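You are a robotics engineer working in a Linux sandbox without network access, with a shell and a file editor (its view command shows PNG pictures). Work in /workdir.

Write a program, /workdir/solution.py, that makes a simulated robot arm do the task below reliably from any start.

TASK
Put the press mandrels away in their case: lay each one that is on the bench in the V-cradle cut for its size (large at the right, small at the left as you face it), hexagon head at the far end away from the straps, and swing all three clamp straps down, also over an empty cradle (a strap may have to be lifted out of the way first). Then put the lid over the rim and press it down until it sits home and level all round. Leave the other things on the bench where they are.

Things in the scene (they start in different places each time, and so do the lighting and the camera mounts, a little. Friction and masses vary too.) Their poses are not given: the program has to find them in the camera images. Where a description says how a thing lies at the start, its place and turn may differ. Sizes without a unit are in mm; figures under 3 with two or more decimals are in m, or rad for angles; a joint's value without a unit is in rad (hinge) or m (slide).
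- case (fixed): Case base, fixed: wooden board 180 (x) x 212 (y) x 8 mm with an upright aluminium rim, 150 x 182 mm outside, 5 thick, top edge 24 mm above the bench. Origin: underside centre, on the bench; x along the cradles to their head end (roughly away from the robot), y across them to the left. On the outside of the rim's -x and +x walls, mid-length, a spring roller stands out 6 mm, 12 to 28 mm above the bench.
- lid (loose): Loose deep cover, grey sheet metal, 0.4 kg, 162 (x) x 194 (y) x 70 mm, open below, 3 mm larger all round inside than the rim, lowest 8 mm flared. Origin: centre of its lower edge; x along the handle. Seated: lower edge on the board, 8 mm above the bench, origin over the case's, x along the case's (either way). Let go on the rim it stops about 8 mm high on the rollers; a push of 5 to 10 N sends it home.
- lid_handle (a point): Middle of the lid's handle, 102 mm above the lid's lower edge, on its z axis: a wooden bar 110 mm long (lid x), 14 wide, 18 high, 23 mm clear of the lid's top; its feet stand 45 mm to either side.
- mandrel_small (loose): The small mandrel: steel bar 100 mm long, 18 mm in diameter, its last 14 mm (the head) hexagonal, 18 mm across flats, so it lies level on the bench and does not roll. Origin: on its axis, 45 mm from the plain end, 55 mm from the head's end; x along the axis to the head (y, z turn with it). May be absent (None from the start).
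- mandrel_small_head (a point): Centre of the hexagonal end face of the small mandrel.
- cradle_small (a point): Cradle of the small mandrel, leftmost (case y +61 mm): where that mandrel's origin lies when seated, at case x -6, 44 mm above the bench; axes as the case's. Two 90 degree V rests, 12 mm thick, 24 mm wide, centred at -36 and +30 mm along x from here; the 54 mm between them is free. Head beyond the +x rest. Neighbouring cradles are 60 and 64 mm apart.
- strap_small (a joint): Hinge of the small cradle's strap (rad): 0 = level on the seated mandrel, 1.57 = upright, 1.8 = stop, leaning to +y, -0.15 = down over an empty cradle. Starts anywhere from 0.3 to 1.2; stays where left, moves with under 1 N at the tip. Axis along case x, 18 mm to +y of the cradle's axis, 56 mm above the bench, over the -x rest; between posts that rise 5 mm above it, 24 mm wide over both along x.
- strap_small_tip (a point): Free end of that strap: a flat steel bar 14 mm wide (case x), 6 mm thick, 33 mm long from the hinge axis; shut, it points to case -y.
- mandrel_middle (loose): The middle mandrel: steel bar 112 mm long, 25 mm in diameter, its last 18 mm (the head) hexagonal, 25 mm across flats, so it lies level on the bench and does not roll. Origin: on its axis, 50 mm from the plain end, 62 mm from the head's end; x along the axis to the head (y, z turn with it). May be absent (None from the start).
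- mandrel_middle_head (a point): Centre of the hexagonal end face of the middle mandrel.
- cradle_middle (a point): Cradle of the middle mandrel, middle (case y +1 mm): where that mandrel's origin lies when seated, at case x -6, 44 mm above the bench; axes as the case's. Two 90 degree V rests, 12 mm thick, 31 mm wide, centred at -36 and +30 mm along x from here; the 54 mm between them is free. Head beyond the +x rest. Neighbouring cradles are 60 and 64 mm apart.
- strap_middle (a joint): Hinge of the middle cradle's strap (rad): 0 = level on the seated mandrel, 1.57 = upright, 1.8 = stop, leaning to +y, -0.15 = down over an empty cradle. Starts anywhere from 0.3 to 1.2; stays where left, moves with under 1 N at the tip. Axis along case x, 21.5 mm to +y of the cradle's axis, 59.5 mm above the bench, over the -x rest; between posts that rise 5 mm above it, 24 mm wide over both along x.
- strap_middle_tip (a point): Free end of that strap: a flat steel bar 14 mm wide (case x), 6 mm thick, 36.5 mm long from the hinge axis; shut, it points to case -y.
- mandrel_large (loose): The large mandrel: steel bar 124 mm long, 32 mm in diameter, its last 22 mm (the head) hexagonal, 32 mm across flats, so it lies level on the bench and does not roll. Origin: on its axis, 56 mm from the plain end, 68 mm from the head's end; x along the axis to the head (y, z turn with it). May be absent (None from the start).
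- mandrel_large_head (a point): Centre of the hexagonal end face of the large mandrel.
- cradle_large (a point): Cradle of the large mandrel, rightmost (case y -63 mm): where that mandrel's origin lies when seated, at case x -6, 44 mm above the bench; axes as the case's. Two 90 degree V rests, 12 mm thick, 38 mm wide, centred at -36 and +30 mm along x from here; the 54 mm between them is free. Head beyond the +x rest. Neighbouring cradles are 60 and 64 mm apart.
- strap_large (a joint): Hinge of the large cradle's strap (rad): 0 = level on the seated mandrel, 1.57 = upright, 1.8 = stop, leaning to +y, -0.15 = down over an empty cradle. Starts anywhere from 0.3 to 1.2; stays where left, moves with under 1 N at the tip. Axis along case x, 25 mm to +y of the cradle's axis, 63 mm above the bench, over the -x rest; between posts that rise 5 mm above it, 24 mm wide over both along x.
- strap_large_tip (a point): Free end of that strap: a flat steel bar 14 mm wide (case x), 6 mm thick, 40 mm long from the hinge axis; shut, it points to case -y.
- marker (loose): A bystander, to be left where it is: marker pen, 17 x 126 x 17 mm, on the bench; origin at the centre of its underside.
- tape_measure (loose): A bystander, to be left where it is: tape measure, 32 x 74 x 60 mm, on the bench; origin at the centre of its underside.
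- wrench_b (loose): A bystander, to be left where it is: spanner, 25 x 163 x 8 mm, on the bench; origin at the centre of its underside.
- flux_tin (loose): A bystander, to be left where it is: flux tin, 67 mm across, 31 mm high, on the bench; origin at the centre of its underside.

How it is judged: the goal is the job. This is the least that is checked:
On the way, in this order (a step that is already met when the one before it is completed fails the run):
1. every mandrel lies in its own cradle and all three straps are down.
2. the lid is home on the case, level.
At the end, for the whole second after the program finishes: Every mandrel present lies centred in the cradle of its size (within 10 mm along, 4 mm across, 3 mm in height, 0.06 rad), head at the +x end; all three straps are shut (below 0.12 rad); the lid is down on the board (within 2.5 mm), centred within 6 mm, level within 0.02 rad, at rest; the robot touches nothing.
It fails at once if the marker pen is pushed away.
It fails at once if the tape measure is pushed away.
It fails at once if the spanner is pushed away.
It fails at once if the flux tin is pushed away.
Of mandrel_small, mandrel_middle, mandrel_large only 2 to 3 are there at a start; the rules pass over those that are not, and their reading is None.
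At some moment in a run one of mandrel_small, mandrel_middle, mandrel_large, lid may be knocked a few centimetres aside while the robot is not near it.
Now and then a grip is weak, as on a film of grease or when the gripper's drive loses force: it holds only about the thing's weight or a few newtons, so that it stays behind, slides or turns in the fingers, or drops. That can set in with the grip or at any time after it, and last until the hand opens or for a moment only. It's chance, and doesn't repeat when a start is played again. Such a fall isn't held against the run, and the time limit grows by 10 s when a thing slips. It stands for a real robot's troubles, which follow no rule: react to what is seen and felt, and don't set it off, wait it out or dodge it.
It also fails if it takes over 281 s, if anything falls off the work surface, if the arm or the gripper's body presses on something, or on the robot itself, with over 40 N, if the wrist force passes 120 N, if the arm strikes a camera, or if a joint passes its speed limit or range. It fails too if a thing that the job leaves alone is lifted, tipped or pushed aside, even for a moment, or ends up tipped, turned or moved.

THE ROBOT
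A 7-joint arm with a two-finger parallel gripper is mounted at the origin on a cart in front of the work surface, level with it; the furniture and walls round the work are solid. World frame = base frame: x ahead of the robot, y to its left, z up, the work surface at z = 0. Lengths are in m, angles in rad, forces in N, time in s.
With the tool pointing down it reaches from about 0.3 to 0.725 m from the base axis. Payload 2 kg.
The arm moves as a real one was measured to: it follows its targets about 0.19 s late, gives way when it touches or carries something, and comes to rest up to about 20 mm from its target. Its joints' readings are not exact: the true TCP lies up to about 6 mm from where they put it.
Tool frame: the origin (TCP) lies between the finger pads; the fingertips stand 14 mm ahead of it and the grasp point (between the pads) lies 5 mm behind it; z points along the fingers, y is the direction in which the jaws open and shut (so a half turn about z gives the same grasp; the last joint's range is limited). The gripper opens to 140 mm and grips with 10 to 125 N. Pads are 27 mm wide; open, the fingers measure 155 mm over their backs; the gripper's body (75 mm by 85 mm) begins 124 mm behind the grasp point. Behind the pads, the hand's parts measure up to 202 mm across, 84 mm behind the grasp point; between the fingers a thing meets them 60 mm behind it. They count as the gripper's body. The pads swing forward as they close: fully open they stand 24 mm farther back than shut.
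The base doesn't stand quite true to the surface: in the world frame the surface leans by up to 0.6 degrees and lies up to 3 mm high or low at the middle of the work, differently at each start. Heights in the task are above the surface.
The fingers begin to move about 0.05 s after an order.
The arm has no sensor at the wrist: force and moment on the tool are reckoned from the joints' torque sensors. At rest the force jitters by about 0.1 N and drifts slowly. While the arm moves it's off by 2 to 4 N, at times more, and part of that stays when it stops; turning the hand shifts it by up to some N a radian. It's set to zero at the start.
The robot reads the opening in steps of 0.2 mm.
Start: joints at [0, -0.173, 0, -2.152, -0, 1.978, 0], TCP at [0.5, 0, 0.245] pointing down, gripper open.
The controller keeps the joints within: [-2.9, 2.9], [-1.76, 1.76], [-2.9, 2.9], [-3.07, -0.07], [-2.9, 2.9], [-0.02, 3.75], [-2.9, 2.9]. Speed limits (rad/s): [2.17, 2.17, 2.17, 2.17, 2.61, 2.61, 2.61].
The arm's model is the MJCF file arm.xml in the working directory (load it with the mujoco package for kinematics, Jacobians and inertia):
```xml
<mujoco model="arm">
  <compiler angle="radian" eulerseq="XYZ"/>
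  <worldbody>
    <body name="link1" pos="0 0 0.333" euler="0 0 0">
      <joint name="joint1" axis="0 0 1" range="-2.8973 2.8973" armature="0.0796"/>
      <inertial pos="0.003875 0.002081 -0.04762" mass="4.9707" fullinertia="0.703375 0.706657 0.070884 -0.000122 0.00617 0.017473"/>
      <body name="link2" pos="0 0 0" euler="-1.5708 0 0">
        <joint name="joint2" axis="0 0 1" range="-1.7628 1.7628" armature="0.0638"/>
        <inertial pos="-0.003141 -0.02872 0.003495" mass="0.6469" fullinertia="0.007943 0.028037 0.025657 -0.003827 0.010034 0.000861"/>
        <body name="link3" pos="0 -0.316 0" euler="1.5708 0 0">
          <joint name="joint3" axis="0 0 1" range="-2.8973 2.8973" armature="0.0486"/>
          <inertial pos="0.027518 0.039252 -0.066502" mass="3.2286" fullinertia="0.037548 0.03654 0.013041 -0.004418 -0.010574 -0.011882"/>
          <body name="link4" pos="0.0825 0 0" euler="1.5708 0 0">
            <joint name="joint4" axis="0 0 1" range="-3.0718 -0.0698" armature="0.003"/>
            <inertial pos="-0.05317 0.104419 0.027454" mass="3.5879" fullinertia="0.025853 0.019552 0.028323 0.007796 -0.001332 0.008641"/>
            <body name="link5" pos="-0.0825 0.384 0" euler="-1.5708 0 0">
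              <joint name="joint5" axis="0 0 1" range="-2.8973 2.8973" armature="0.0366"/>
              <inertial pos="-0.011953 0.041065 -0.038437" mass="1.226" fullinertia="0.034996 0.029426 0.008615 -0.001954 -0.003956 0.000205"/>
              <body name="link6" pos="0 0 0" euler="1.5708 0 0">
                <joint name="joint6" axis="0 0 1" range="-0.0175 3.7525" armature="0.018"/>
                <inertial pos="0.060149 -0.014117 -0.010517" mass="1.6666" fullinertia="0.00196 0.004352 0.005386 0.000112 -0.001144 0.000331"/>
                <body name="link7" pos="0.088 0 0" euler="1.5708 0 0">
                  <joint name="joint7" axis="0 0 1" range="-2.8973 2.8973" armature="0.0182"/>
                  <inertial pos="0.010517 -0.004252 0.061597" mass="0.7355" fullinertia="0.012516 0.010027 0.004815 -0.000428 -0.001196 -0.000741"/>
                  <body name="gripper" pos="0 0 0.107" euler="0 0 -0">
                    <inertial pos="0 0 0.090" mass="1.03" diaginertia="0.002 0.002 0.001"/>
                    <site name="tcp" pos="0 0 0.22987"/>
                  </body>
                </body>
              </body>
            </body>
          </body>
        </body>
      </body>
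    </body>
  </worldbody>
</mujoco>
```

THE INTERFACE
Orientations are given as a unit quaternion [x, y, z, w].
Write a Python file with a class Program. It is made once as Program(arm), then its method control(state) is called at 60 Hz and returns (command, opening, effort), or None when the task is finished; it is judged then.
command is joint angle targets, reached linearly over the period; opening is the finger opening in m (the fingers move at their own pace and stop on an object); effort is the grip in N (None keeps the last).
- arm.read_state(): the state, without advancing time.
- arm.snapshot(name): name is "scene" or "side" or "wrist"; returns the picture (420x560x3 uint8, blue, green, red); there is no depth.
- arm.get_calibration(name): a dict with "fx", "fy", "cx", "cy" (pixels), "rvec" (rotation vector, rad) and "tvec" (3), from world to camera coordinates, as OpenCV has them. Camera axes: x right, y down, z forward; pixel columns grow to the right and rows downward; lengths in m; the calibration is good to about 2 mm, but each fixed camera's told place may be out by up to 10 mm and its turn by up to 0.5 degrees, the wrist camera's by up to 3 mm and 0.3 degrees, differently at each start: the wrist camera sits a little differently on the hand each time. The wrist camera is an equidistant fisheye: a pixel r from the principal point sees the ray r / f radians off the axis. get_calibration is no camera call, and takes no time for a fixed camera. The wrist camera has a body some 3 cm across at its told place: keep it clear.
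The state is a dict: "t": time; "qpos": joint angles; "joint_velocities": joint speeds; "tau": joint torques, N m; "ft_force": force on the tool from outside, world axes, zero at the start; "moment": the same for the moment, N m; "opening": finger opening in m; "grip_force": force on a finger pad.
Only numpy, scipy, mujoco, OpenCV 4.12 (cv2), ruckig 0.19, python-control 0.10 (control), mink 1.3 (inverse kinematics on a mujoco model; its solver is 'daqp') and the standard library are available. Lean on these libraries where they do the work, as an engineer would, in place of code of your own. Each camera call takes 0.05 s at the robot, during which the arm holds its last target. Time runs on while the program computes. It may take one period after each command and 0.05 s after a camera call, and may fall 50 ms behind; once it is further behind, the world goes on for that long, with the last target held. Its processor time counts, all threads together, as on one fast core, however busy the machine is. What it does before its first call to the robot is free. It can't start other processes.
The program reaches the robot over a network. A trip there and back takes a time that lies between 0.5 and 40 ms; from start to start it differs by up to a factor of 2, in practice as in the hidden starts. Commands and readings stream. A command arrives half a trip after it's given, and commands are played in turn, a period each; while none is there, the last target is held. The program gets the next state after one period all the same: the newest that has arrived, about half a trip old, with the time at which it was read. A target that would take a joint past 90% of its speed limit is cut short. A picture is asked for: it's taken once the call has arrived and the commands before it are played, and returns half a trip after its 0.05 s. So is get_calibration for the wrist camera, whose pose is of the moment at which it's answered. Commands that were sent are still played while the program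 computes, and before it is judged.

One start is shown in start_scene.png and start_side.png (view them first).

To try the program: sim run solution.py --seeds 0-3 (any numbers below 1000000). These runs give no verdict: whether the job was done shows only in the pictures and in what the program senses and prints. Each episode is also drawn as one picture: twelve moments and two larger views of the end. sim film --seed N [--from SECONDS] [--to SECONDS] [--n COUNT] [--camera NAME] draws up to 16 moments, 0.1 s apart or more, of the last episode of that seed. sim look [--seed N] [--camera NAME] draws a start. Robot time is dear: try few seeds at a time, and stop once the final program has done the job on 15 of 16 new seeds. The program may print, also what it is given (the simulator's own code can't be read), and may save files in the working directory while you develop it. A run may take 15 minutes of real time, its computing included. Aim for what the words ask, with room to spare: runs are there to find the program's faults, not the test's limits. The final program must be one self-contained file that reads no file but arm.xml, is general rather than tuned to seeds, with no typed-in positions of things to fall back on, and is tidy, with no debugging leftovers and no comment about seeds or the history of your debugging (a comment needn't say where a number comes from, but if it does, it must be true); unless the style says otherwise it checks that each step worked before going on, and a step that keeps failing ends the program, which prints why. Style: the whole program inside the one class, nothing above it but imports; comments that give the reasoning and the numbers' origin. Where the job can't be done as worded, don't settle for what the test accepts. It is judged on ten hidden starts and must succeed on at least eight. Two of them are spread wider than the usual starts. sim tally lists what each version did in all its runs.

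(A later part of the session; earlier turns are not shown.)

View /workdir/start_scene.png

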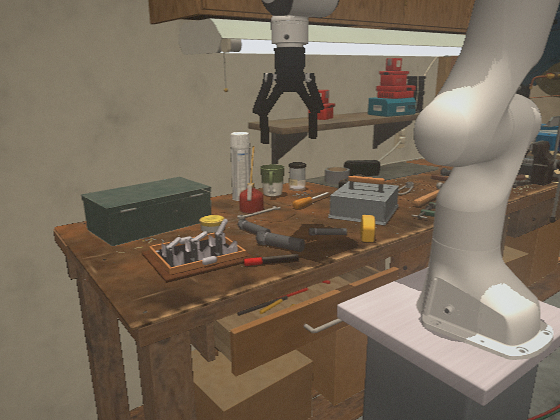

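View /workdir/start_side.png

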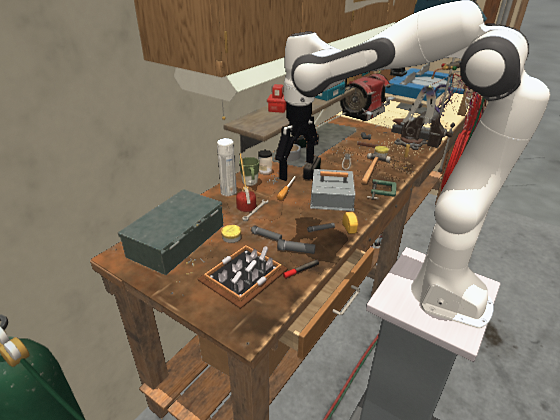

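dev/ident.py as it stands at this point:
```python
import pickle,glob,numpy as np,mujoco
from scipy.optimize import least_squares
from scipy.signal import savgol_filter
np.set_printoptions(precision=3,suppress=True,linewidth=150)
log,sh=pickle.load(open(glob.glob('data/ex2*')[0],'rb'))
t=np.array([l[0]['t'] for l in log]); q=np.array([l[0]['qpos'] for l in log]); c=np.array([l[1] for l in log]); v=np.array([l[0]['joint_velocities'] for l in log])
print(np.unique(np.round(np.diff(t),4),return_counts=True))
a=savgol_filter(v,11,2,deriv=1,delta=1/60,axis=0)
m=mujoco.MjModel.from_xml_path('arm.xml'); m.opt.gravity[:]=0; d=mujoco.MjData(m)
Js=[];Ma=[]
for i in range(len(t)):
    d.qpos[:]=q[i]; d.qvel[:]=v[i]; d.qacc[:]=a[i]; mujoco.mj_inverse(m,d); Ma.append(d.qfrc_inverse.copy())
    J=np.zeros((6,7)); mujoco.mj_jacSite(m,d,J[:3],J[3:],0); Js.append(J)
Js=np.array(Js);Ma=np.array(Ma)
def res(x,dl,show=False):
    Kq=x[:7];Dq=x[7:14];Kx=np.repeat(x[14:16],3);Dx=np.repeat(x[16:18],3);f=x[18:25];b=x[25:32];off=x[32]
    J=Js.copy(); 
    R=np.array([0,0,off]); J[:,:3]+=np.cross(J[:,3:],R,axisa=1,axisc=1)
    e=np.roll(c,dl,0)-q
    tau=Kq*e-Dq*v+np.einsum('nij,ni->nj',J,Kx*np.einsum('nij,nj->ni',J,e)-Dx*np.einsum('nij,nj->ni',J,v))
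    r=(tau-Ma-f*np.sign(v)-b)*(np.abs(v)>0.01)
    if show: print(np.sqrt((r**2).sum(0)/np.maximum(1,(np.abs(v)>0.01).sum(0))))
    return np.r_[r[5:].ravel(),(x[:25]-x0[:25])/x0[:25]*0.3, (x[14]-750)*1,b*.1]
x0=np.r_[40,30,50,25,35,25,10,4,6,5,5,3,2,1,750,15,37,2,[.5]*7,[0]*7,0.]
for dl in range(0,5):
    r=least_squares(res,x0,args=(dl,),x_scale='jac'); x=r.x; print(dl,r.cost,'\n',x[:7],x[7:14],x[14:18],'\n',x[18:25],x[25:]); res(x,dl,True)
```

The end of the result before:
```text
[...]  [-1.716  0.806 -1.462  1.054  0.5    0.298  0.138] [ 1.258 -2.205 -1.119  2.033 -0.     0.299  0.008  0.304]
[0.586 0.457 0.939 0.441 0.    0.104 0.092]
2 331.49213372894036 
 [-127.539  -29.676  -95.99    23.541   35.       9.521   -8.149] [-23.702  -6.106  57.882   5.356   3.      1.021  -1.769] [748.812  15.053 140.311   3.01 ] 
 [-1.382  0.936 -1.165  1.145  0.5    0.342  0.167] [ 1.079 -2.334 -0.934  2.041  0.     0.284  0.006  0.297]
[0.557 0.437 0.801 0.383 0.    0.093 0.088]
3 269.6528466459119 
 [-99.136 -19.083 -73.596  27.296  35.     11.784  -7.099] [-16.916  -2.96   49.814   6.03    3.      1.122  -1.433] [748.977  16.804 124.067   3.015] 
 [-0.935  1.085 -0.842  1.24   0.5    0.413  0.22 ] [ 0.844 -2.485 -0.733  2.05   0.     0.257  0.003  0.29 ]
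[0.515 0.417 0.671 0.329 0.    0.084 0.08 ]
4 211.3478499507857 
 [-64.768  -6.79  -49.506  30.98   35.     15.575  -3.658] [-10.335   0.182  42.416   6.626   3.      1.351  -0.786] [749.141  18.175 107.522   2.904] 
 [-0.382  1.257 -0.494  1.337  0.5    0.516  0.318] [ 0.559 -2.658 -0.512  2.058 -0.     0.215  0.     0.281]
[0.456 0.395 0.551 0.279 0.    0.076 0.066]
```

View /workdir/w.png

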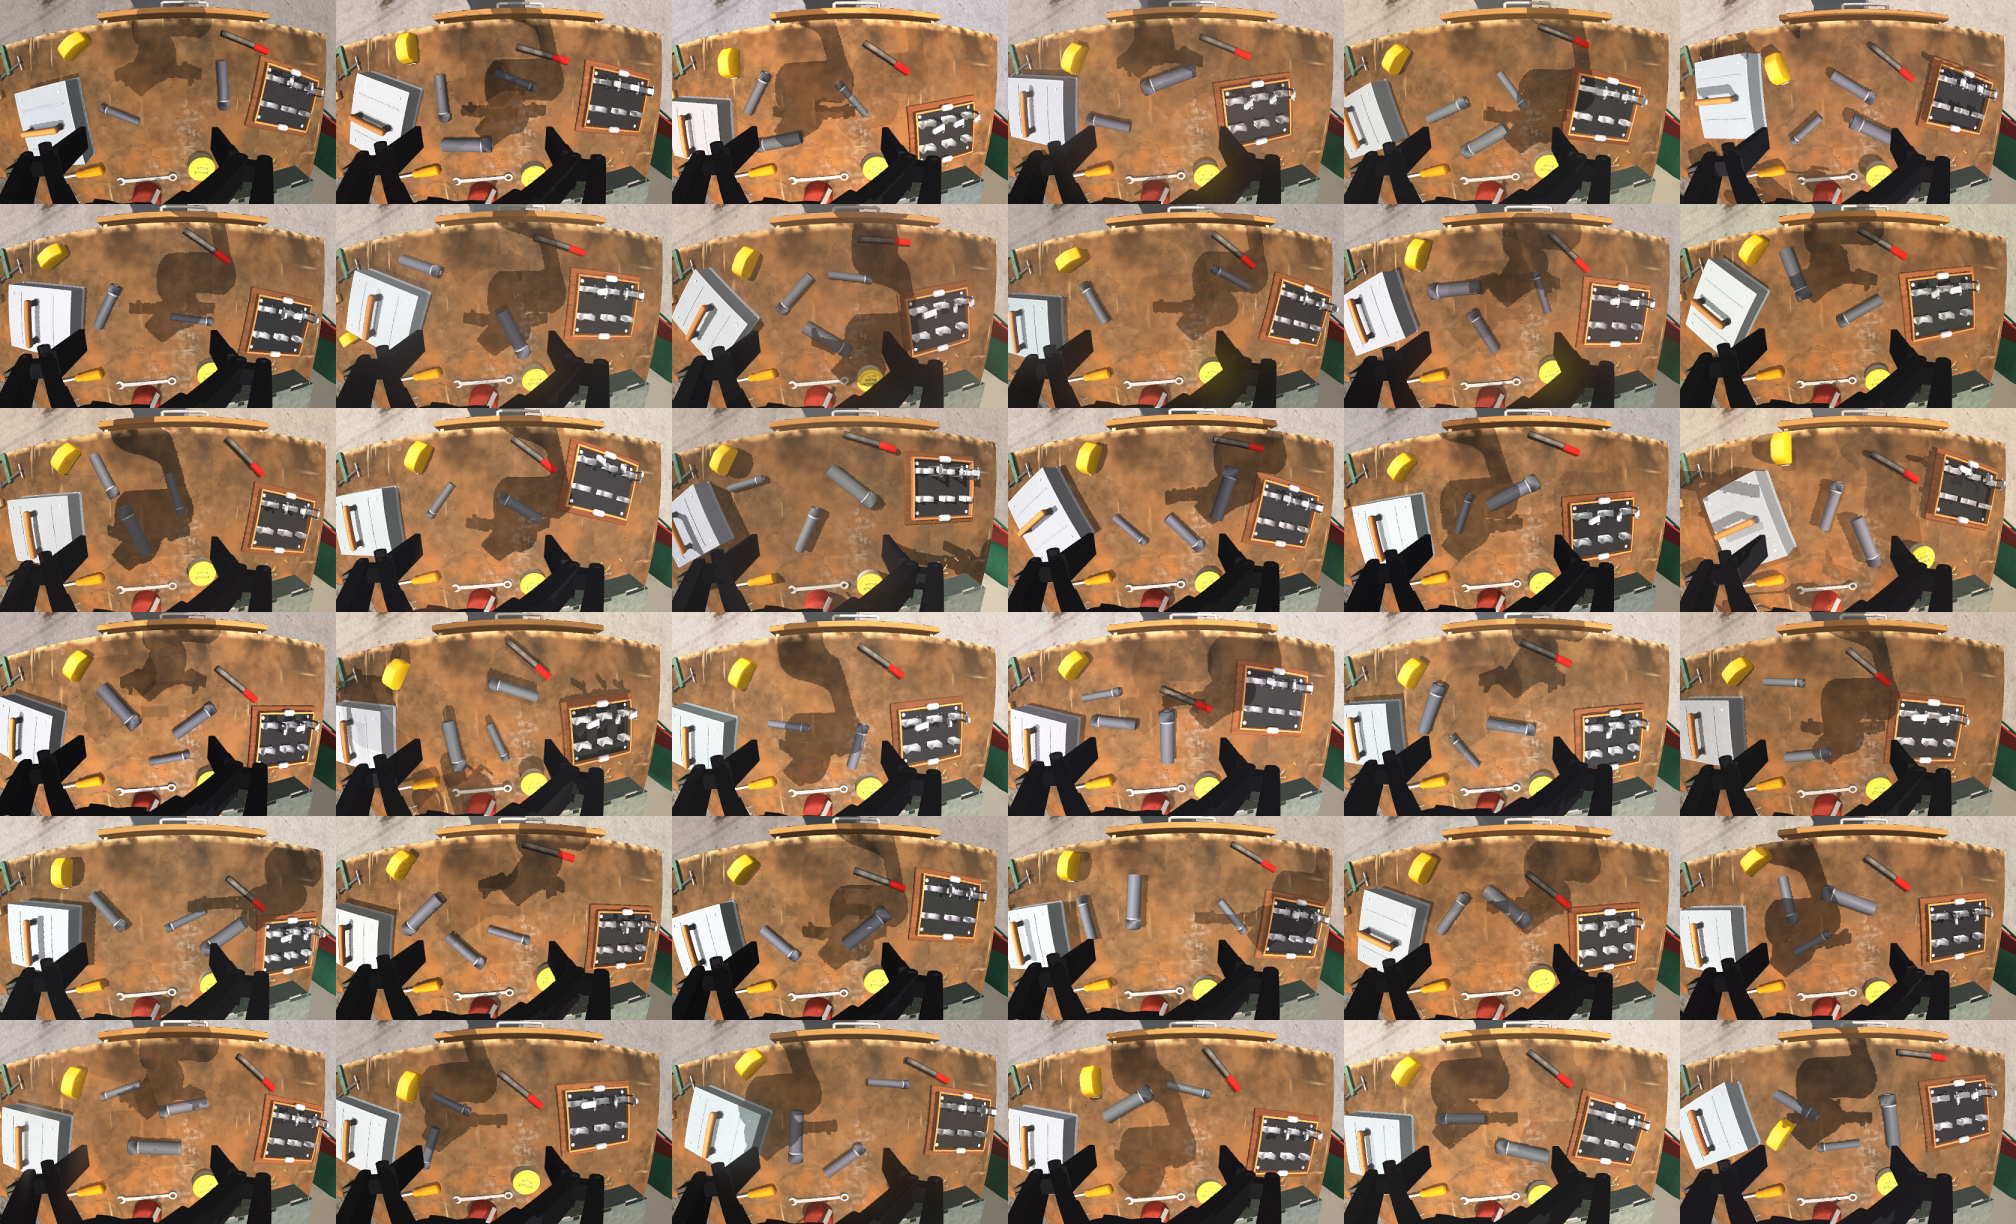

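```bash
cd /workdir; sed -i 's/for dl in range(0,5)/for dl in range(5,11)/; s/r\[5:\]/r[12:]/' dev/ident.py; python dev/ident.py
```

```text
(array([0.017, 0.017, 0.067, 0.067, 0.075, 0.117, 0.125]), array([ 794, 1586,    3,    5,    3,    2,    1]))
5 157.82638271055785 
 [-28.449   7.225 -23.46   34.338  35.     21.041   3.983] [-4.649  3.214 35.749  7.103  3.     1.658  0.278] [749.306  19.012  90.775   2.681] 
 [ 0.21   1.452 -0.126  1.43   0.5    0.652  0.5  ] [ 0.261 -2.855 -0.268  2.062  0.     0.157 -0.003  0.271]
[0.379 0.371 0.441 0.236 0.    0.072 0.042]
6 114.44561805623022 
 [ 2.873 22.933  2.848 36.517 35.    28.597 11.854] [-0.613  5.99  30.177  7.313  3.     2.031  1.11 ] [749.465  18.649  74.331   2.297] 
 [0.736 1.663 0.227 1.509 0.5   0.822 0.664] [ 0.005 -3.073 -0.021  2.061  0.     0.078 -0.005  0.26 ]
[0.29  2.731 0.348 0.207 0.    0.074 0.024]
7 86.6335311915191 
 [23.501 41.324 27.736 36.188 35.    39.459  1.391] [ 1.535  8.456 26.374  7.093  3.     2.518 -0.029] [749.597  15.807  58.801   1.676] 
 [1.117 1.9   0.514 1.56  0.5   1.038 0.367] [-0.169 -3.323  0.206  2.045  0.    -0.039 -0.003  0.246]
[0.203 4.032 0.282 0.2   0.    0.088 0.055]
8 72.55954044207908 
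 [32.517 56.809 48.39  34.898 35.    48.854 -8.53 ] [ 2.282  9.914 23.082  6.663  3.     2.56  -0.792] [749.699  13.211  44.054   1.182] 
 [1.299 2.091 0.734 1.583 0.5   1.224 0.089] [-0.244 -3.531  0.392  2.027  0.    -0.14  -0.002  0.233]
[0.151 4.189 0.239 0.216 0.    0.108 0.055]
9 70.97650625472919 
 [ 32.905  66.848  62.127  33.099  35.     54.52  -11.173] [ 2.212 10.254 20.035  6.046  3.     2.097 -0.801] [749.764  11.684  30.294   0.858] 
 [ 1.321  2.205  0.867  1.577  0.5    1.336 -0.002] [-0.245 -3.664  0.514  2.009  0.    -0.202 -0.001  0.226]
[0.151 4.292 0.226 0.246 0.    0.126 0.049]
10 78.50536659654964 
 [ 29.018  71.823  68.837  30.753  35.     56.788 -11.699] [ 1.792  9.762 17.429  5.259  3.     1.336 -0.636] [749.795  10.915  17.568   0.626] 
 [ 1.258  2.247  0.912  1.549  0.5    1.375 -0.029] [-0.21  -3.726  0.572  1.991 -0.    -0.23  -0.     0.222]
[0.179 4.345 0.238 0.28  0.    0.138 0.045]
```

```bash
cd /workdir; cat > dev/ident2.py <<'EOF'
exec(open('dev/ident.py').read().split('def res')[0])
import matplotlib; matplotlib.use('Agg'); import matplotlib.pyplot as plt
J=Js.copy(); J[:,:3]+=np.cross(J[:,3:],[0,0,.23],axisa=1,axisc=1)
tt=np.arange(len(t))
def tauf(x):
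    Kq=x[:7];Dq=x[7:14];Kx=np.repeat(x[14:16],3);Dx=np.repeat(x[16:18],3)
    e=np.array([np.interp(tt-x[18],tt,c[:,j]) for j in range(7)]).T-q
    return Kq*e-Dq*v+np.einsum('nij,ni->nj',J,Kx*np.einsum('nij,nj->ni',J,e)-Dx*np.einsum('nij,nj->ni',J,v))-Ma
mv=np.abs(v)>0.01; mv[:20]=False
def res(x):
    r=(tauf(x)-x[19:26]*np.sign(v)-x[26:33]-J[:,2]*x[33])*mv
    return np.r_[r.ravel(),(x[:18]-x0[:18])/x0[:18]*w,x[26:]*.1]
for Kx in (750,400):
  x0=np.r_[40,30,50,25,35,25,10,4,6,5,5,3,2,1,Kx,15,37,2,4,[.5]*7,[0]*8]
  for w in (100,1):
    r=least_squares(res,x0,x_scale='jac'); x=r.x; print(w,r.cost,'\n',x[:7],x[7:14],x[14:19],'\n',x[19:26],x[26:])
f,a=plt.subplots(7,1,figsize=(18,14)); T=tauf(x)
for j in range(7):
    a[j].plot(t,T[:,j]); a[j].plot(t,np.sign(v[:,j])*mv[:,j]*x[19+j]+x[26+j]+J[:,2,j]*x[33]); a[j].grid()
plt.tight_layout(); plt.savefig('s.png',dpi=90)
EOF
python dev/ident2.py
```

View /workdir/s.png

```text
(array([0.017, 0.017, 0.067, 0.067, 0.075, 0.117, 0.125]), array([ 794, 1586,    3,    5,    3,    2,    1]))
100 214.3135658524244 
 [39.917 30.075 50.056 25.095 35.    25.046 10.156] [4.014 6.007 5.    5.    3.    1.999 0.981] [695.659  15.585  38.181   1.89    7.546] 
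 [1.634 1.777 1.639 1.422 0.5   0.647 0.229] [-0.209  1.258  0.694 -1.538 -0.    -0.672 -0.071  7.678]
1 5.076691030328413 
 [36.994 25.979 40.225 22.617 35.    23.219  7.265] [4.628 5.61  5.211 5.167 3.    2.016 0.837] [374.754  11.442  35.068   1.484   5.26 ] 
 [0.936 1.093 0.67  0.863 0.498 0.67  0.398] [-0.295  0.003  0.343 -0.355 -0.    -0.318 -0.005  3.213]
100 12.666192891296564 
 [39.922 29.935 49.977 24.963 35.    24.996  9.999] [4.009 6.004 5.    5.006 3.    2.    1.   ] [400.876  15.023  36.966   1.992   5.517] 
 [1.083 1.214 0.692 0.95  0.5   0.767 0.548] [-0.304 -0.136  0.432 -0.293  0.    -0.316 -0.004  3.28 ]
1 4.953298857370312 
 [37.018 25.95  40.2   22.565 35.    23.169  7.23 ] [4.634 5.606 5.202 5.159 3.    2.015 0.834] [373.889  11.417  35.039   1.483   5.251] 
 [0.936 1.091 0.669 0.861 0.5   0.668 0.397] [-0.295  0.002  0.342 -0.354 -0.    -0.317 -0.005  3.203]
```

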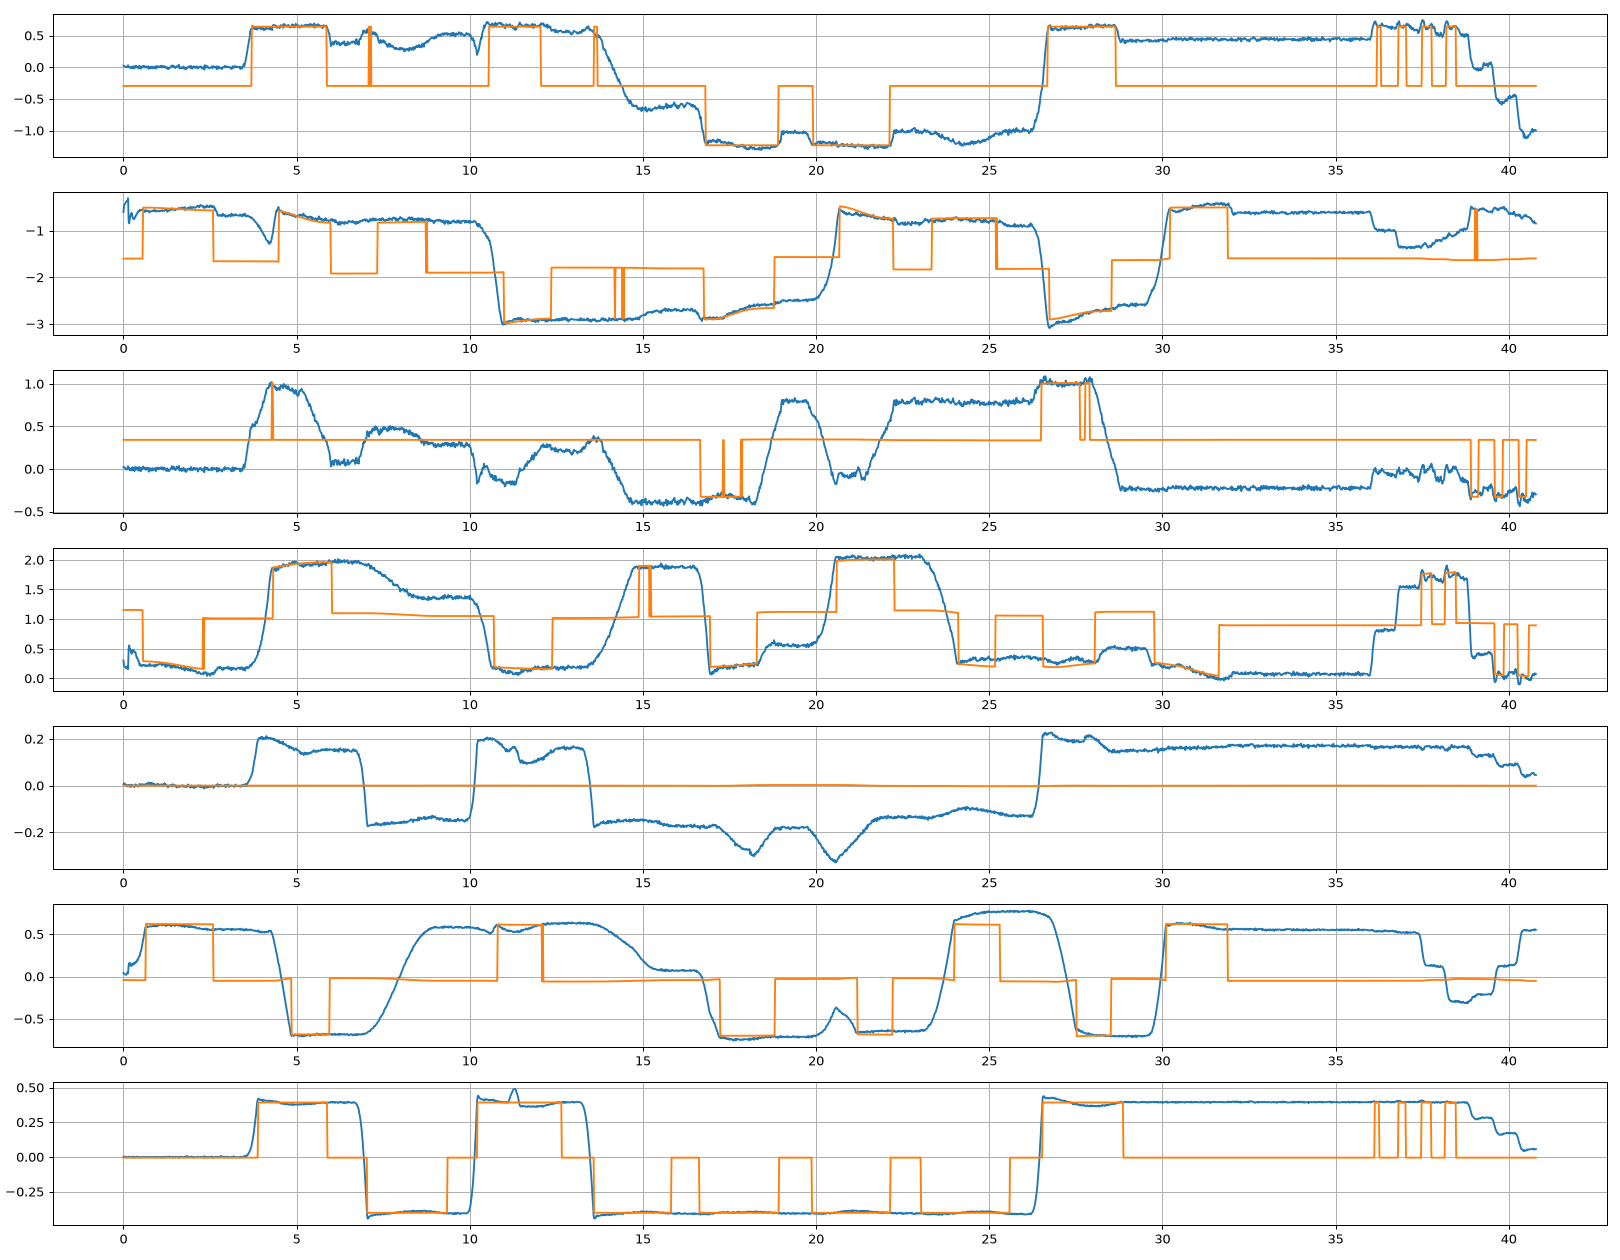

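```bash
cd /workdir; cat > dev/col.py <<'EOF'
import cv2,numpy as np,pickle,glob
import matplotlib; matplotlib.use('Agg'); import matplotlib.pyplot as plt
log,sh=pickle.load(open(glob.glob('data/ex2*')[0],'rb'))
ims=[sh[2][0]]+[cv2.imread(f'data/look/w_{i}.png') for i in (10,20,23,8)]
f,a=plt.subplots(5,3,figsize=(21,21))
for k,im in enumerate(ims):
    b=cv2.GaussianBlur(im.astype(np.float32),(0,0),0.7)[:340]+4; L=np.log(b)
    a[k,0].imshow(im[:340,:,::-1]); a[k,1].imshow(L[...,2]-L[...,0],vmin=-.3,vmax=.5,cmap='nipy_spectral'); h=a[k,2].imshow(L[...,1]-(L[...,2]+L[...,0])/2,vmin=-.08,vmax=.08,cmap='nipy_spectral')
    for x in a[k]: x.axis('off')
plt.tight_layout(); plt.savefig('s.png',dpi=90)
EOF
python dev/col.py
```

View /workdir/s.png

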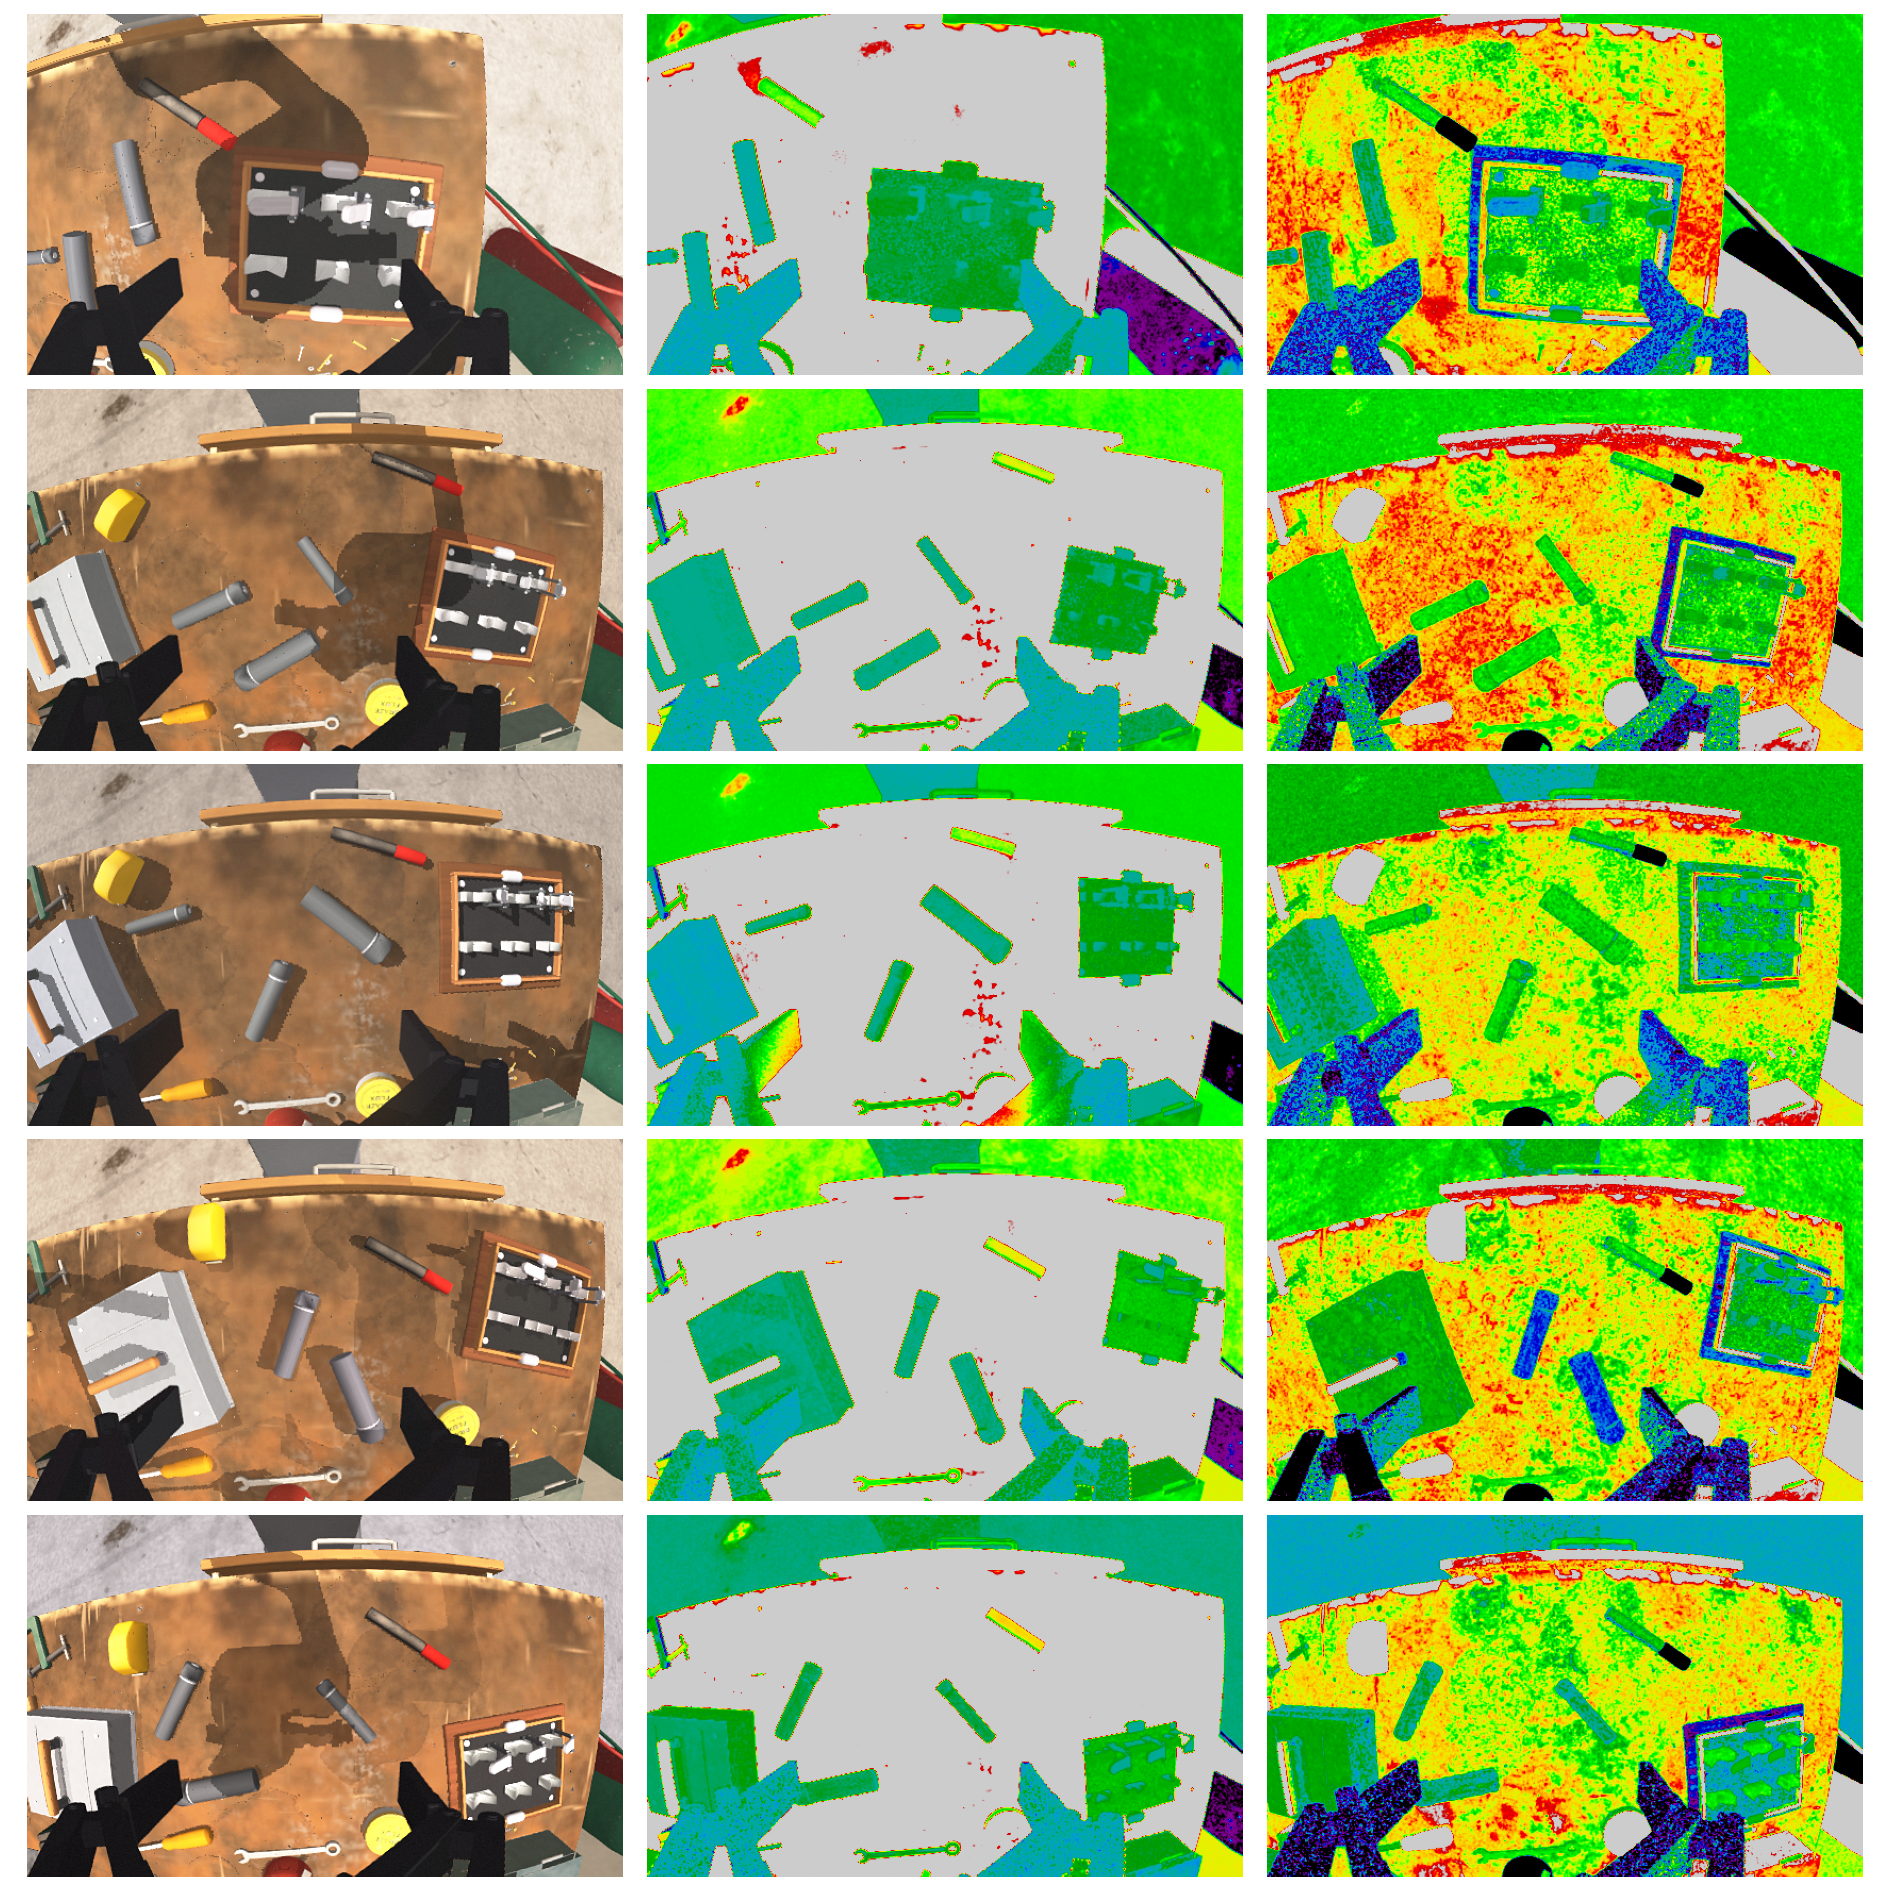

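```bash
cd /workdir; cat > dev/ctl.py <<'EOF'
import numpy as np,mujoco,sys,collections
from scipy.spatial.transform import Rotation as Rot
from multiprocessing import Pool
np.set_printoptions(precision=2,suppress=True,linewidth=170)
KQ=np.array([40,30,50,25,35,25,10.]);DQ=np.array([4,6,5,5,3,2,1.]);KX=np.repeat([400,15.],3);DX=np.repeat([37,2.],3)
FR=np.array([1.0,1.15,.7,.92,.7,.72,.5]);B=np.array([-.3,-.1,.4,-.3,0,-.32,0])
def jac(m,d,q,site=False):
    d.qpos[:]=q; mujoco.mj_kinematics(m,d); mujoco.mj_comPos(m,d); J=np.zeros((6,7))
    if site: mujoco.mj_jacSite(m,d,J[:3],J[3:],0)
    else: mujoco.mj_jacBody(m,d,J[:3],J[3:],m.nbody-1)
    return J
def run(a):
    P,seed=a; rng=np.random.default_rng(seed)
    m=mujoco.MjModel.from_xml_path('arm.xml'); m.opt.gravity[:]=0; m.opt.timestep=1/600; m.dof_frictionloss[:]=FR*rng.uniform(.7,1.3,7); m.dof_solimp[:,:2]=.9999; m.dof_solref[:,0]=.004; m.dof_armature[:]+=0.05
    d=mujoco.MjData(m); k=mujoco.MjData(m); bias=B*rng.uniform(0,2,7); W=rng.uniform(1,5); dl=rng.integers(4,8)
    q0=np.array([0,-.173,0,-2.152,0,1.978,0]); d.qpos[:]=q0
    def ik(p,yaw,q):
        R=Rot.from_euler('z',yaw).as_matrix()@np.diag([1,-1,-1.]); q=q.copy()
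        for i in range(2):
            J=jac(m,k,q,1); e=np.r_[p-k.site_xpos[0],Rot.from_matrix(R@k.site_xmat[0].reshape(3,3).T).as_rotvec()]
            q[[0,1,3,4,5,6]]+=np.linalg.solve(J[:,[0,1,3,4,5,6]],e)
        return q
    way=[((.5,0,.245),0,.5,0),((.45,.1,.1),1,1.5,1),((.45,.1,.02),1,1.5,.7),((.45,.1,.12),1,1,0),((.5,.32,.12),.2,1.5,1),((.502,.318,.12),.2,.3,1),((.502,.318,.04),.2,2,.7),((.5,.34,.07),.2,1,.7),((.55,-.3,.15),-1,2.5,1),((.55,-.3,.1),-1,1,1)]
    p=np.array([.5,0,.245]);y=0;q=q0;ref=[];tag=[]
    for pp,yy,T,w in way:
        pp=np.array(pp);n=int(T*60)
        for i in range(n):
            u=(i+1)/n;u=10*u**3-15*u**4+6*u**5;q=ik(p+(pp-p)*u,y+(yy-y)*u,q);ref.append(q);tag.append(1 if np.linalg.norm((pp-p)[:2])<.03 else 0)
        for i in range(int(w*60)): ref.append(q);tag.append(2 if i>=35 else 3)
        p,y=pp,yy
    ref=np.array(ref);cm=collections.deque([q0]*dl);s=np.zeros(7);I=np.zeros(7);E=[]
    for i,qr in enumerate(ref):
        q=d.qpos.copy(); v=(qr-ref[max(i-1,0)])*60; qd=ref[max(i-6,0)]; err=qd-q; acc=(qr-2*ref[max(i-1,0)]+ref[max(i-2,0)])*3600
        J=jac(m,k,qr); K=np.diag(KQ)+J.T@(KX[:,None]*J); D=np.diag(DQ)+J.T@(DX[:,None]*J)
        M=np.zeros((7,7)); mujoco.mj_crb(m,k) if not hasattr(mujoco,'mj_makeM') else mujoco.mj_makeM(m,k)
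        Ma=np.zeros(7); mujoco.mj_mulM(m,k,Ma,acc)
        ed=np.sign(err)*np.maximum(np.abs(err)-P['db'],0)
        s=np.clip(s+v/60/P['dl']+np.clip(ed*P['lam'],-P['mx'],P['mx'])/60,-1,1)
        I+=P['ki']*K@err/60
        tau=D@v+P['ma']*Ma+P['f']*FR*s+I+B+J[2]*3.2+P['kp']*K@err
        cm.append(qr+np.linalg.solve(K,tau)); c=cm.popleft()
        Jr=jac(m,k,q); Kr=np.diag(KQ)+Jr.T@(KX[:,None]*Jr); Dr=np.diag(DQ)+Jr.T@(DX[:,None]*Jr)
        for j in range(10):
            d.qfrc_applied[:]=Kr@(c-d.qpos)-Dr@d.qvel-bias-Jr[2]*W; mujoco.mj_step(m,d)
        Js=jac(m,k,q,1); e=Js@err; E.append([np.linalg.norm(e[:3])*1e3,np.linalg.norm(e[3:])*1e3,np.linalg.norm(e[:2])*1e3])
    E=np.array(E);tag=np.array(tag); tag[:60]=9
    return np.r_[E[tag==0,0].max(),E[tag==1,2].mean(),E[tag==1,2].max(),E[tag==2,0].mean(),E[tag==2,0].max(),E[tag==2,1].max()]
if __name__=='__main__':
    base=dict(db=3e-4,dl=5e-4,lam=1500,mx=4,ki=1.5,f=.85,kp=0,ma=1)
    print('fast max | slow mean max | rest mean max rot')
    with Pool(4) as p:
        for ch in eval(sys.argv[1]):
            print(ch,np.mean(p.map(run,[({**base,**ch},s) for s in range(8)]),0))
EOF
export OMP_NUM_THREADS=1; time python dev/ctl.py "[{},{'lam':0},{'lam':500},{'lam':4000},{'ki':2.5},{'ki':3.5},{'kp':.5},{'kp':.5,'ki':3},{'kp':1,'ki':4},{'f':.7},{'f':1},{'ma':0},{'dl':2e-3},{'dl':1e-4},{'mx':2},{'mx':8}]"
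```

```text
fast max | slow mean max | rest mean max rot
{} [ 7.66  1.04  3.45  1.24  3.64 14.52]
{'lam': 0} [ 9.51  2.1   6.44  2.31  4.03 18.76]
{'lam': 500} [ 7.68  1.13  3.48  1.47  3.54 14.79]
{'lam': 4000} [ 7.66  1.02  3.26  1.22  3.52 14.52]
{'ki': 2.5} [ 6.74  1.13  4.04  1.7   3.44 10.01]
{'ki': 3.5} [ 8.07  1.62  4.28  2.64  4.51 14.1 ]
{'kp': 0.5} [5.68 0.86 2.88 1.02 2.5  8.83]
{'kp': 0.5, 'ki': 3} [5.17 0.86 2.77 1.21 2.42 6.78]
{'kp': 1, 'ki': 4} [6.64 1.12 3.58 1.9  3.73 7.47]
{'f': 0.7} [ 8.6   1.26  4.32  1.45  3.89 15.39]
{'f': 1} [ 7.07  1.04  2.94  1.44  3.31 13.02]
{'ma': 0} [14.11  1.48  4.51  2.89  5.55 15.43]
{'dl': 0.002} [ 7.69  1.05  3.44  1.26  3.4  14.22]
{'dl': 0.0001} [ 7.68  1.03  3.43  1.27  3.67 14.76]
{'mx': 2} [ 7.75  1.19  3.26  1.88  4.08 16.42]
{'mx': 8} [ 7.65  1.    3.43  1.11  2.75 11.66]

real	0m8.909s
user	0m33.773s
sys	0m0.107s
```

```bash
cd /workdir; python - <<'EOF'
s=open('dev/ctl.py').read()
s=s.replace("I=np.zeros(7);E=[]","I=np.zeros(7);E=[];F=FR*P['f'];H=[q0]*8;vp=np.zeros(7);vf=np.zeros(7)")
s=s.replace("""        I+=P['ki']*K@err/60
        tau=D@v+P['ma']*Ma+P['f']*FR*s+I+B+J[2]*3.2+P['kp']*K@err
        cm.append(qr+np.linalg.solve(K,tau)); c=cm.popleft()
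""","""        vm=d.qvel+rng.normal(0,5e-4,7); Mm=np.zeros(7); mujoco.mj_mulM(m,k,Mm,(vm-vp)*60); vp=vm
        inn=K@(H[-6]-q)-D@vm-Mm-(I+B+J[2]*3.2+F*np.sign(vm))
        g=(np.abs(vm)>P['v0'])/(1+(np.abs(K@vm)/P['v1'])**2)
        I+=P['a']*g*inn; F=np.clip(F+P['b']*g*inn*np.sign(vm),.5*FR,1.5*FR)
        I+=P['ki']*np.diag(K)*ed/60*(np.abs(vm)<P['v0'])*(s*np.sign(ed)>.99)
        tau=D@v+P['ma']*Ma+F*s*P['u']+I+B+J[2]*3.2+P['kp']*K@err
        cm.append(qr+np.linalg.solve(K,tau)); H.append(cm[-1]); c=cm.popleft()
""")
s=s.replace("base=dict(db=3e-4,dl=5e-4,lam=1500,mx=4,ki=1.5,f=.85,kp=0,ma=1)","base=dict(db=3e-4,dl=5e-4,lam=3000,mx=8,ki=2,f=1,kp=0.3,ma=1,a=.05,b=.02,v0=.004,v1=8,u=.95)")
open('dev/ctl2.py','w').write(s)
EOF
export OMP_NUM_THREADS=1; time python dev/ctl2.py "[{},{'lam':1000},{'lam':8000},{'mx':4},{'mx':16},{'ki':0},{'ki':5},{'kp':0},{'kp':.6},{'a':.02},{'a':.1},{'b':0},{'b':.05},{'v1':3},{'v1':20},{'u':.85},{'u':1},{'db':1e-4},{'db':6e-4}]"
```

```text
fast max | slow mean max | rest mean max rot
{} [8.39 0.43 1.45 0.52 1.13 2.72]
{'lam': 1000} [8.33 0.5  1.58 0.68 1.33 3.22]
{'lam': 8000} [8.35 0.42 1.56 0.44 0.99 2.76]
{'mx': 4} [8.37 0.46 1.48 0.53 1.4  5.72]
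{'mx': 16} [8.39 0.41 1.45 0.48 1.12 2.49]
{'ki': 0} [8.45 0.5  1.59 0.56 1.02 3.23]
{'ki': 5} [8.43 0.51 1.75 0.74 1.77 3.03]
{'kp': 0} [10.59  0.49  1.63  0.55  1.13  3.61]
{'kp': 0.6} [7.03 0.41 1.52 0.55 1.18 2.64]
{'a': 0.02} [8.41 0.46 1.5  0.57 1.35 3.44]
{'a': 0.1} [8.28 0.41 1.53 0.49 0.99 2.76]
{'b': 0} [9.05 0.7  2.15 0.71 1.52 4.37]
{'b': 0.05} [8.12 0.41 1.49 0.62 1.22 3.07]
{'v1': 3} [8.66 0.43 1.61 0.47 1.11 2.63]
{'v1': 20} [7.54 0.43 1.43 0.7  1.27 3.11]
{'u': 0.85} [8.69 0.54 1.84 0.51 1.01 3.58]
{'u': 1} [8.32 0.41 1.41 0.64 1.23 3.03]
{'db': 0.0001} [8.34 0.44 1.54 0.49 1.12 2.74]
{'db': 0.0006} [8.39 0.46 1.53 0.58 1.18 2.73]

real	0m11.344s
user	0m43.745s
sys	0m0.079s
```

```bash
cd /workdir; cat > dev/cal.py <<'EOF'
import pickle,glob,cv2,numpy as np,mujoco
from scipy.optimize import least_squares
from scipy.spatial.transform import Rotation as Rot
from scipy.ndimage import map_coordinates as mc
np.set_printoptions(precision=2,suppress=True,linewidth=170)
log,sh=pickle.load(open(glob.glob('data/ex2*')[0],'rb'))
m=mujoco.MjModel.from_xml_path('arm.xml'); d=mujoco.MjData(m)
def T(x): M=np.eye(4); M[:3,:3]=Rot.from_rotvec(x[3:]).as_matrix(); M[:3,3]=x[:3]; return M
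def fk(q):
    d.qpos[:]=q; mujoco.mj_kinematics(m,d); M=np.eye(4); M[:3,:3]=d.site_xmat[0].reshape(3,3); M[:3,3]=d.site_xpos[0]; return M
c=sh[0][1]; mount=np.linalg.inv(T(np.r_[c['tvec'],c['rvec']])@fk(sh[0][2]['qpos']))
def proj(P,df=np.zeros(3)):
    r=np.hypot(P[:,0],P[:,1]); return P[:,:2]*((c['fx']+df[0])*np.arctan2(r,P[:,2])/r)[:,None]+[c['cx']+df[1],c['cy']+df[2]]
def ap(M,P): return P@M[:3,:3].T+M[:3,3]
def ray(u):
    a=(np.array(u)-[c['cx'],c['cy']])/c['fx']; t=np.linalg.norm(a); return np.r_[a/t*np.sin(t),np.cos(t)]
C=fk(sh[2][2]['qpos'])@mount
pts=[]
for u in [(153/4+180,215/4+100),(737/4+180,268/4+100),(675/4+180,692/4+100),(134/4+180,651/4+100)]:
    r=C[:3,:3]@ray(u); pts.append(C[:3,3]+r*(0.01-C[2,3])/r[2])
pts=np.array(pts); print(pts*1e3); e=pts[3]-pts[0]+pts[2]-pts[1]
x=np.r_[pts.mean(0)[:2],0,0,0,np.arctan2(e[1],e[0]), np.zeros(6),np.zeros(7),np.zeros(3),.06,.076,.01,.009,0]
V=[2,3,4,5,0,6,9]
def pr(x,v,P): return proj(ap(np.linalg.inv(fk(sh[v][2]['qpos']+x[12:19])@mount@T(x[6:12]))@T(x[:6]),P),x[19:22])
def scr(x): return np.array([(a*x[22],b*x[23],x[24]) for a in(-1,1) for b in(-1,1)])
def edge(x):
    s=np.linspace(-.93,.93,30);P=[];N=[]
    for a in(-1,1):
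        P+=[(a*.07,k*.086,x[25]) for k in s]; N+=[(a,0,0)]*30
        P+=[(k*.07,a*.086,x[25]) for k in s]; N+=[(0,a,0)]*30
    return np.array(P),np.array(N)
for it in range(3):
    O=[]
    for v in V:
        im=sh[v][0].astype(float); g=im.mean(2); S=[]
        for k,u in enumerate(pr(x,v,scr(x))):
            x0,y0=np.round(u).astype(int)-9; w=g[y0:y0+19,x0:x0+19]
            if w.shape!=(19,19): continue
            hi=w[6:13,6:13].max(); b=w>(hi+np.percentile(w,25))/2; n,l,st,ce=cv2.connectedComponentsWithStats(b.astype(np.uint8)); j=l[9,9]
            if j and st[j,2]<13 and st[j,3]<13 and v in V[:4]: S.append((k,ce[j]+[x0,y0]))
        P,N=edge(x); u=pr(x,v,P); n=pr(x,v,P+N*1e-3)-u; tg=pr(x,v,P+np.cross(N,[0,0,1])*1e-3)-u; nn=tg[:,::-1]*[1,-1]; n=nn*np.sign((nn*n).sum(1))[:,None]; n/=np.linalg.norm(n,axis=1)[:,None]
        s=np.arange(-5,5.1,.25); U=u[:,None]+n[:,None]*s[:,None]; B=mc(im[...,0],[U[...,1],U[...,0]],order=1);R=mc(im[...,2],[U[...,1],U[...,0]],order=1)
        w=np.log((R+4)/(B+4)); k=np.argmax(w>.45,1); i=np.arange(len(k)); k1=np.maximum(k-1,0); off=s[k1]+.25*(.45-w[i,k1])/(w[i,k]-w[i,k1]+1e-9)
        ok=(k>3)&(R[i,np.maximum(k-8,0)]<100)&(R[i,np.maximum(k-8,0)]>35)
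        cl=ap(np.linalg.inv(T(x[:6])),(fk(sh[v][2]['qpos'])@mount)[None,:3,3])[0]; ok&=((cl-P)*N).sum(1)<-.01
        O.append((v,S,ok,u+n*off[:,None],n))
    def res(x,w):
        r=[]
        for v,S,ok,u,n in O:
            p=pr(x,v,scr(x)); r+=[(p[k]-uu)*2 for k,uu in S]; r.append((((pr(x,v,edge(x)[0])-u)*n).sum(1)+x[26])[ok])
        return np.concatenate(r+[x[6:22]/w*.3])
    for name,w in [('none',[1e-6]*16),('mount',[.002]*3+[.003]*3+[1e-6]*10),('mount+f',[.002]*3+[.003]*3+[1e-6]*7+[2,2,2]),('mount+q',[.002]*3+[.003]*3+[.003]*7+[1e-6]*3),('all',[.002]*3+[.003]*3+[.003]*7+[2,2,2])][(4 if it<2 else 0):]:
        x0=x.copy(); x0[6:22]=0
        r=least_squares(res,x0,args=(np.array(w),),loss='soft_l1',f_scale=.4,x_scale='jac'); xx=r.x
        print(name,round(r.cost,1),np.median(abs(r.fun)).round(3),len(r.fun),'case',xx[:6]*1e3,'\n  mount',xx[6:12]*1e3,'q',xx[12:19]*1e3,'f',xx[19:22],'geo',xx[22:26]*1e3,xx[26].round(2))
    x=xx
print([len(o[1]) for o in O])
EOF
python dev/cal.py
```

```text
[[468.26 257.47  10.  ]
 [478.66 410.8   10.  ]
 [600.42 403.22  10.  ]
 [590.23 248.75  10.  ]]
all 10.2 0.102 315 case [527.38 335.14  -0.38   7.15  -6.92 -97.12] 
  mount [ 0.55  1.04  0.23  0.35 -0.37  9.56] q [-0.    0.52  3.73 -2.36 16.14 -1.37 13.09] f [1.93 0.27 1.87] geo [60.19 76.21 10.08  8.98] -0.7
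all 10.7 0.098 401 case [ 528.64  332.53   36.91    5.8    -9.72 -102.42] 
  mount [ 0.37  1.15 -0.17  1.95 -0.77  9.71] q [ 0.    0.52  0.71 -2.49 13.88 -0.95 16.76] f [ 0.92 -0.01  1.03] geo [ 60.12  76.13 -25.29 -26.19] -0.85
none 313.4 1.095 423 case [525.25 336.43 183.1  -27.08 -40.23 -69.72] 
  mount [ 0.  0.  0. -0.  0.  0.] q [ 0.  0. -0.  0.  0.  0.  0.] f [-0. -0. -0.] geo [  59.83   76.25 -168.89 -173.45] -0.44
mount 16.7 0.154 423 case [ 530.72  330.19  159.57   -2.52  -19.17 -109.82] 
  mount [-1.48  1.38  0.69  4.54  4.31 41.55] q [ 0.  0. -0. -0.  0. -0.  0.] f [-0. -0.  0.] geo [  60.45   76.57 -147.95 -149.69] -0.26
mount+f 12.0 0.124 423 case [ 534.13  329.41  -25.83   -0.56  -19.32 -111.51] 
  mount [  1.82   2.11  11.01   7.13 -10.14  42.89] q [ 0.  0. -0. -0.  0. -0.  0.] f [-5.93 -1.48  0.67] geo [60.35 76.4  33.9  32.45] -0.42
mount+q 7.6 0.099 423 case [ 530.86  331.62  -28.63    5.79  -12.55 -105.77] 
  mount [ 0.52  0.66  2.16  5.29 -1.09  8.79] q [-0.   -1.68 -1.22 -2.73 12.34 -1.08 20.1 ] f [ 0. -0.  0.] geo [60.26 76.32 39.25 38.1 ] -0.61
all 7.4 0.094 423 case [ 529.98  331.39  -18.29    4.99   -9.94 -105.62] 
  mount [ 0.35  0.41  0.35  2.89 -1.53  8.31] q [ 0.    0.38 -1.66 -2.28 13.86 -1.61 19.13] f [ 1.83 -0.3   0.53] geo [60.23 76.28 27.82 26.75] -0.67
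[4, 4, 4, 3, 0, 0, 0]
```

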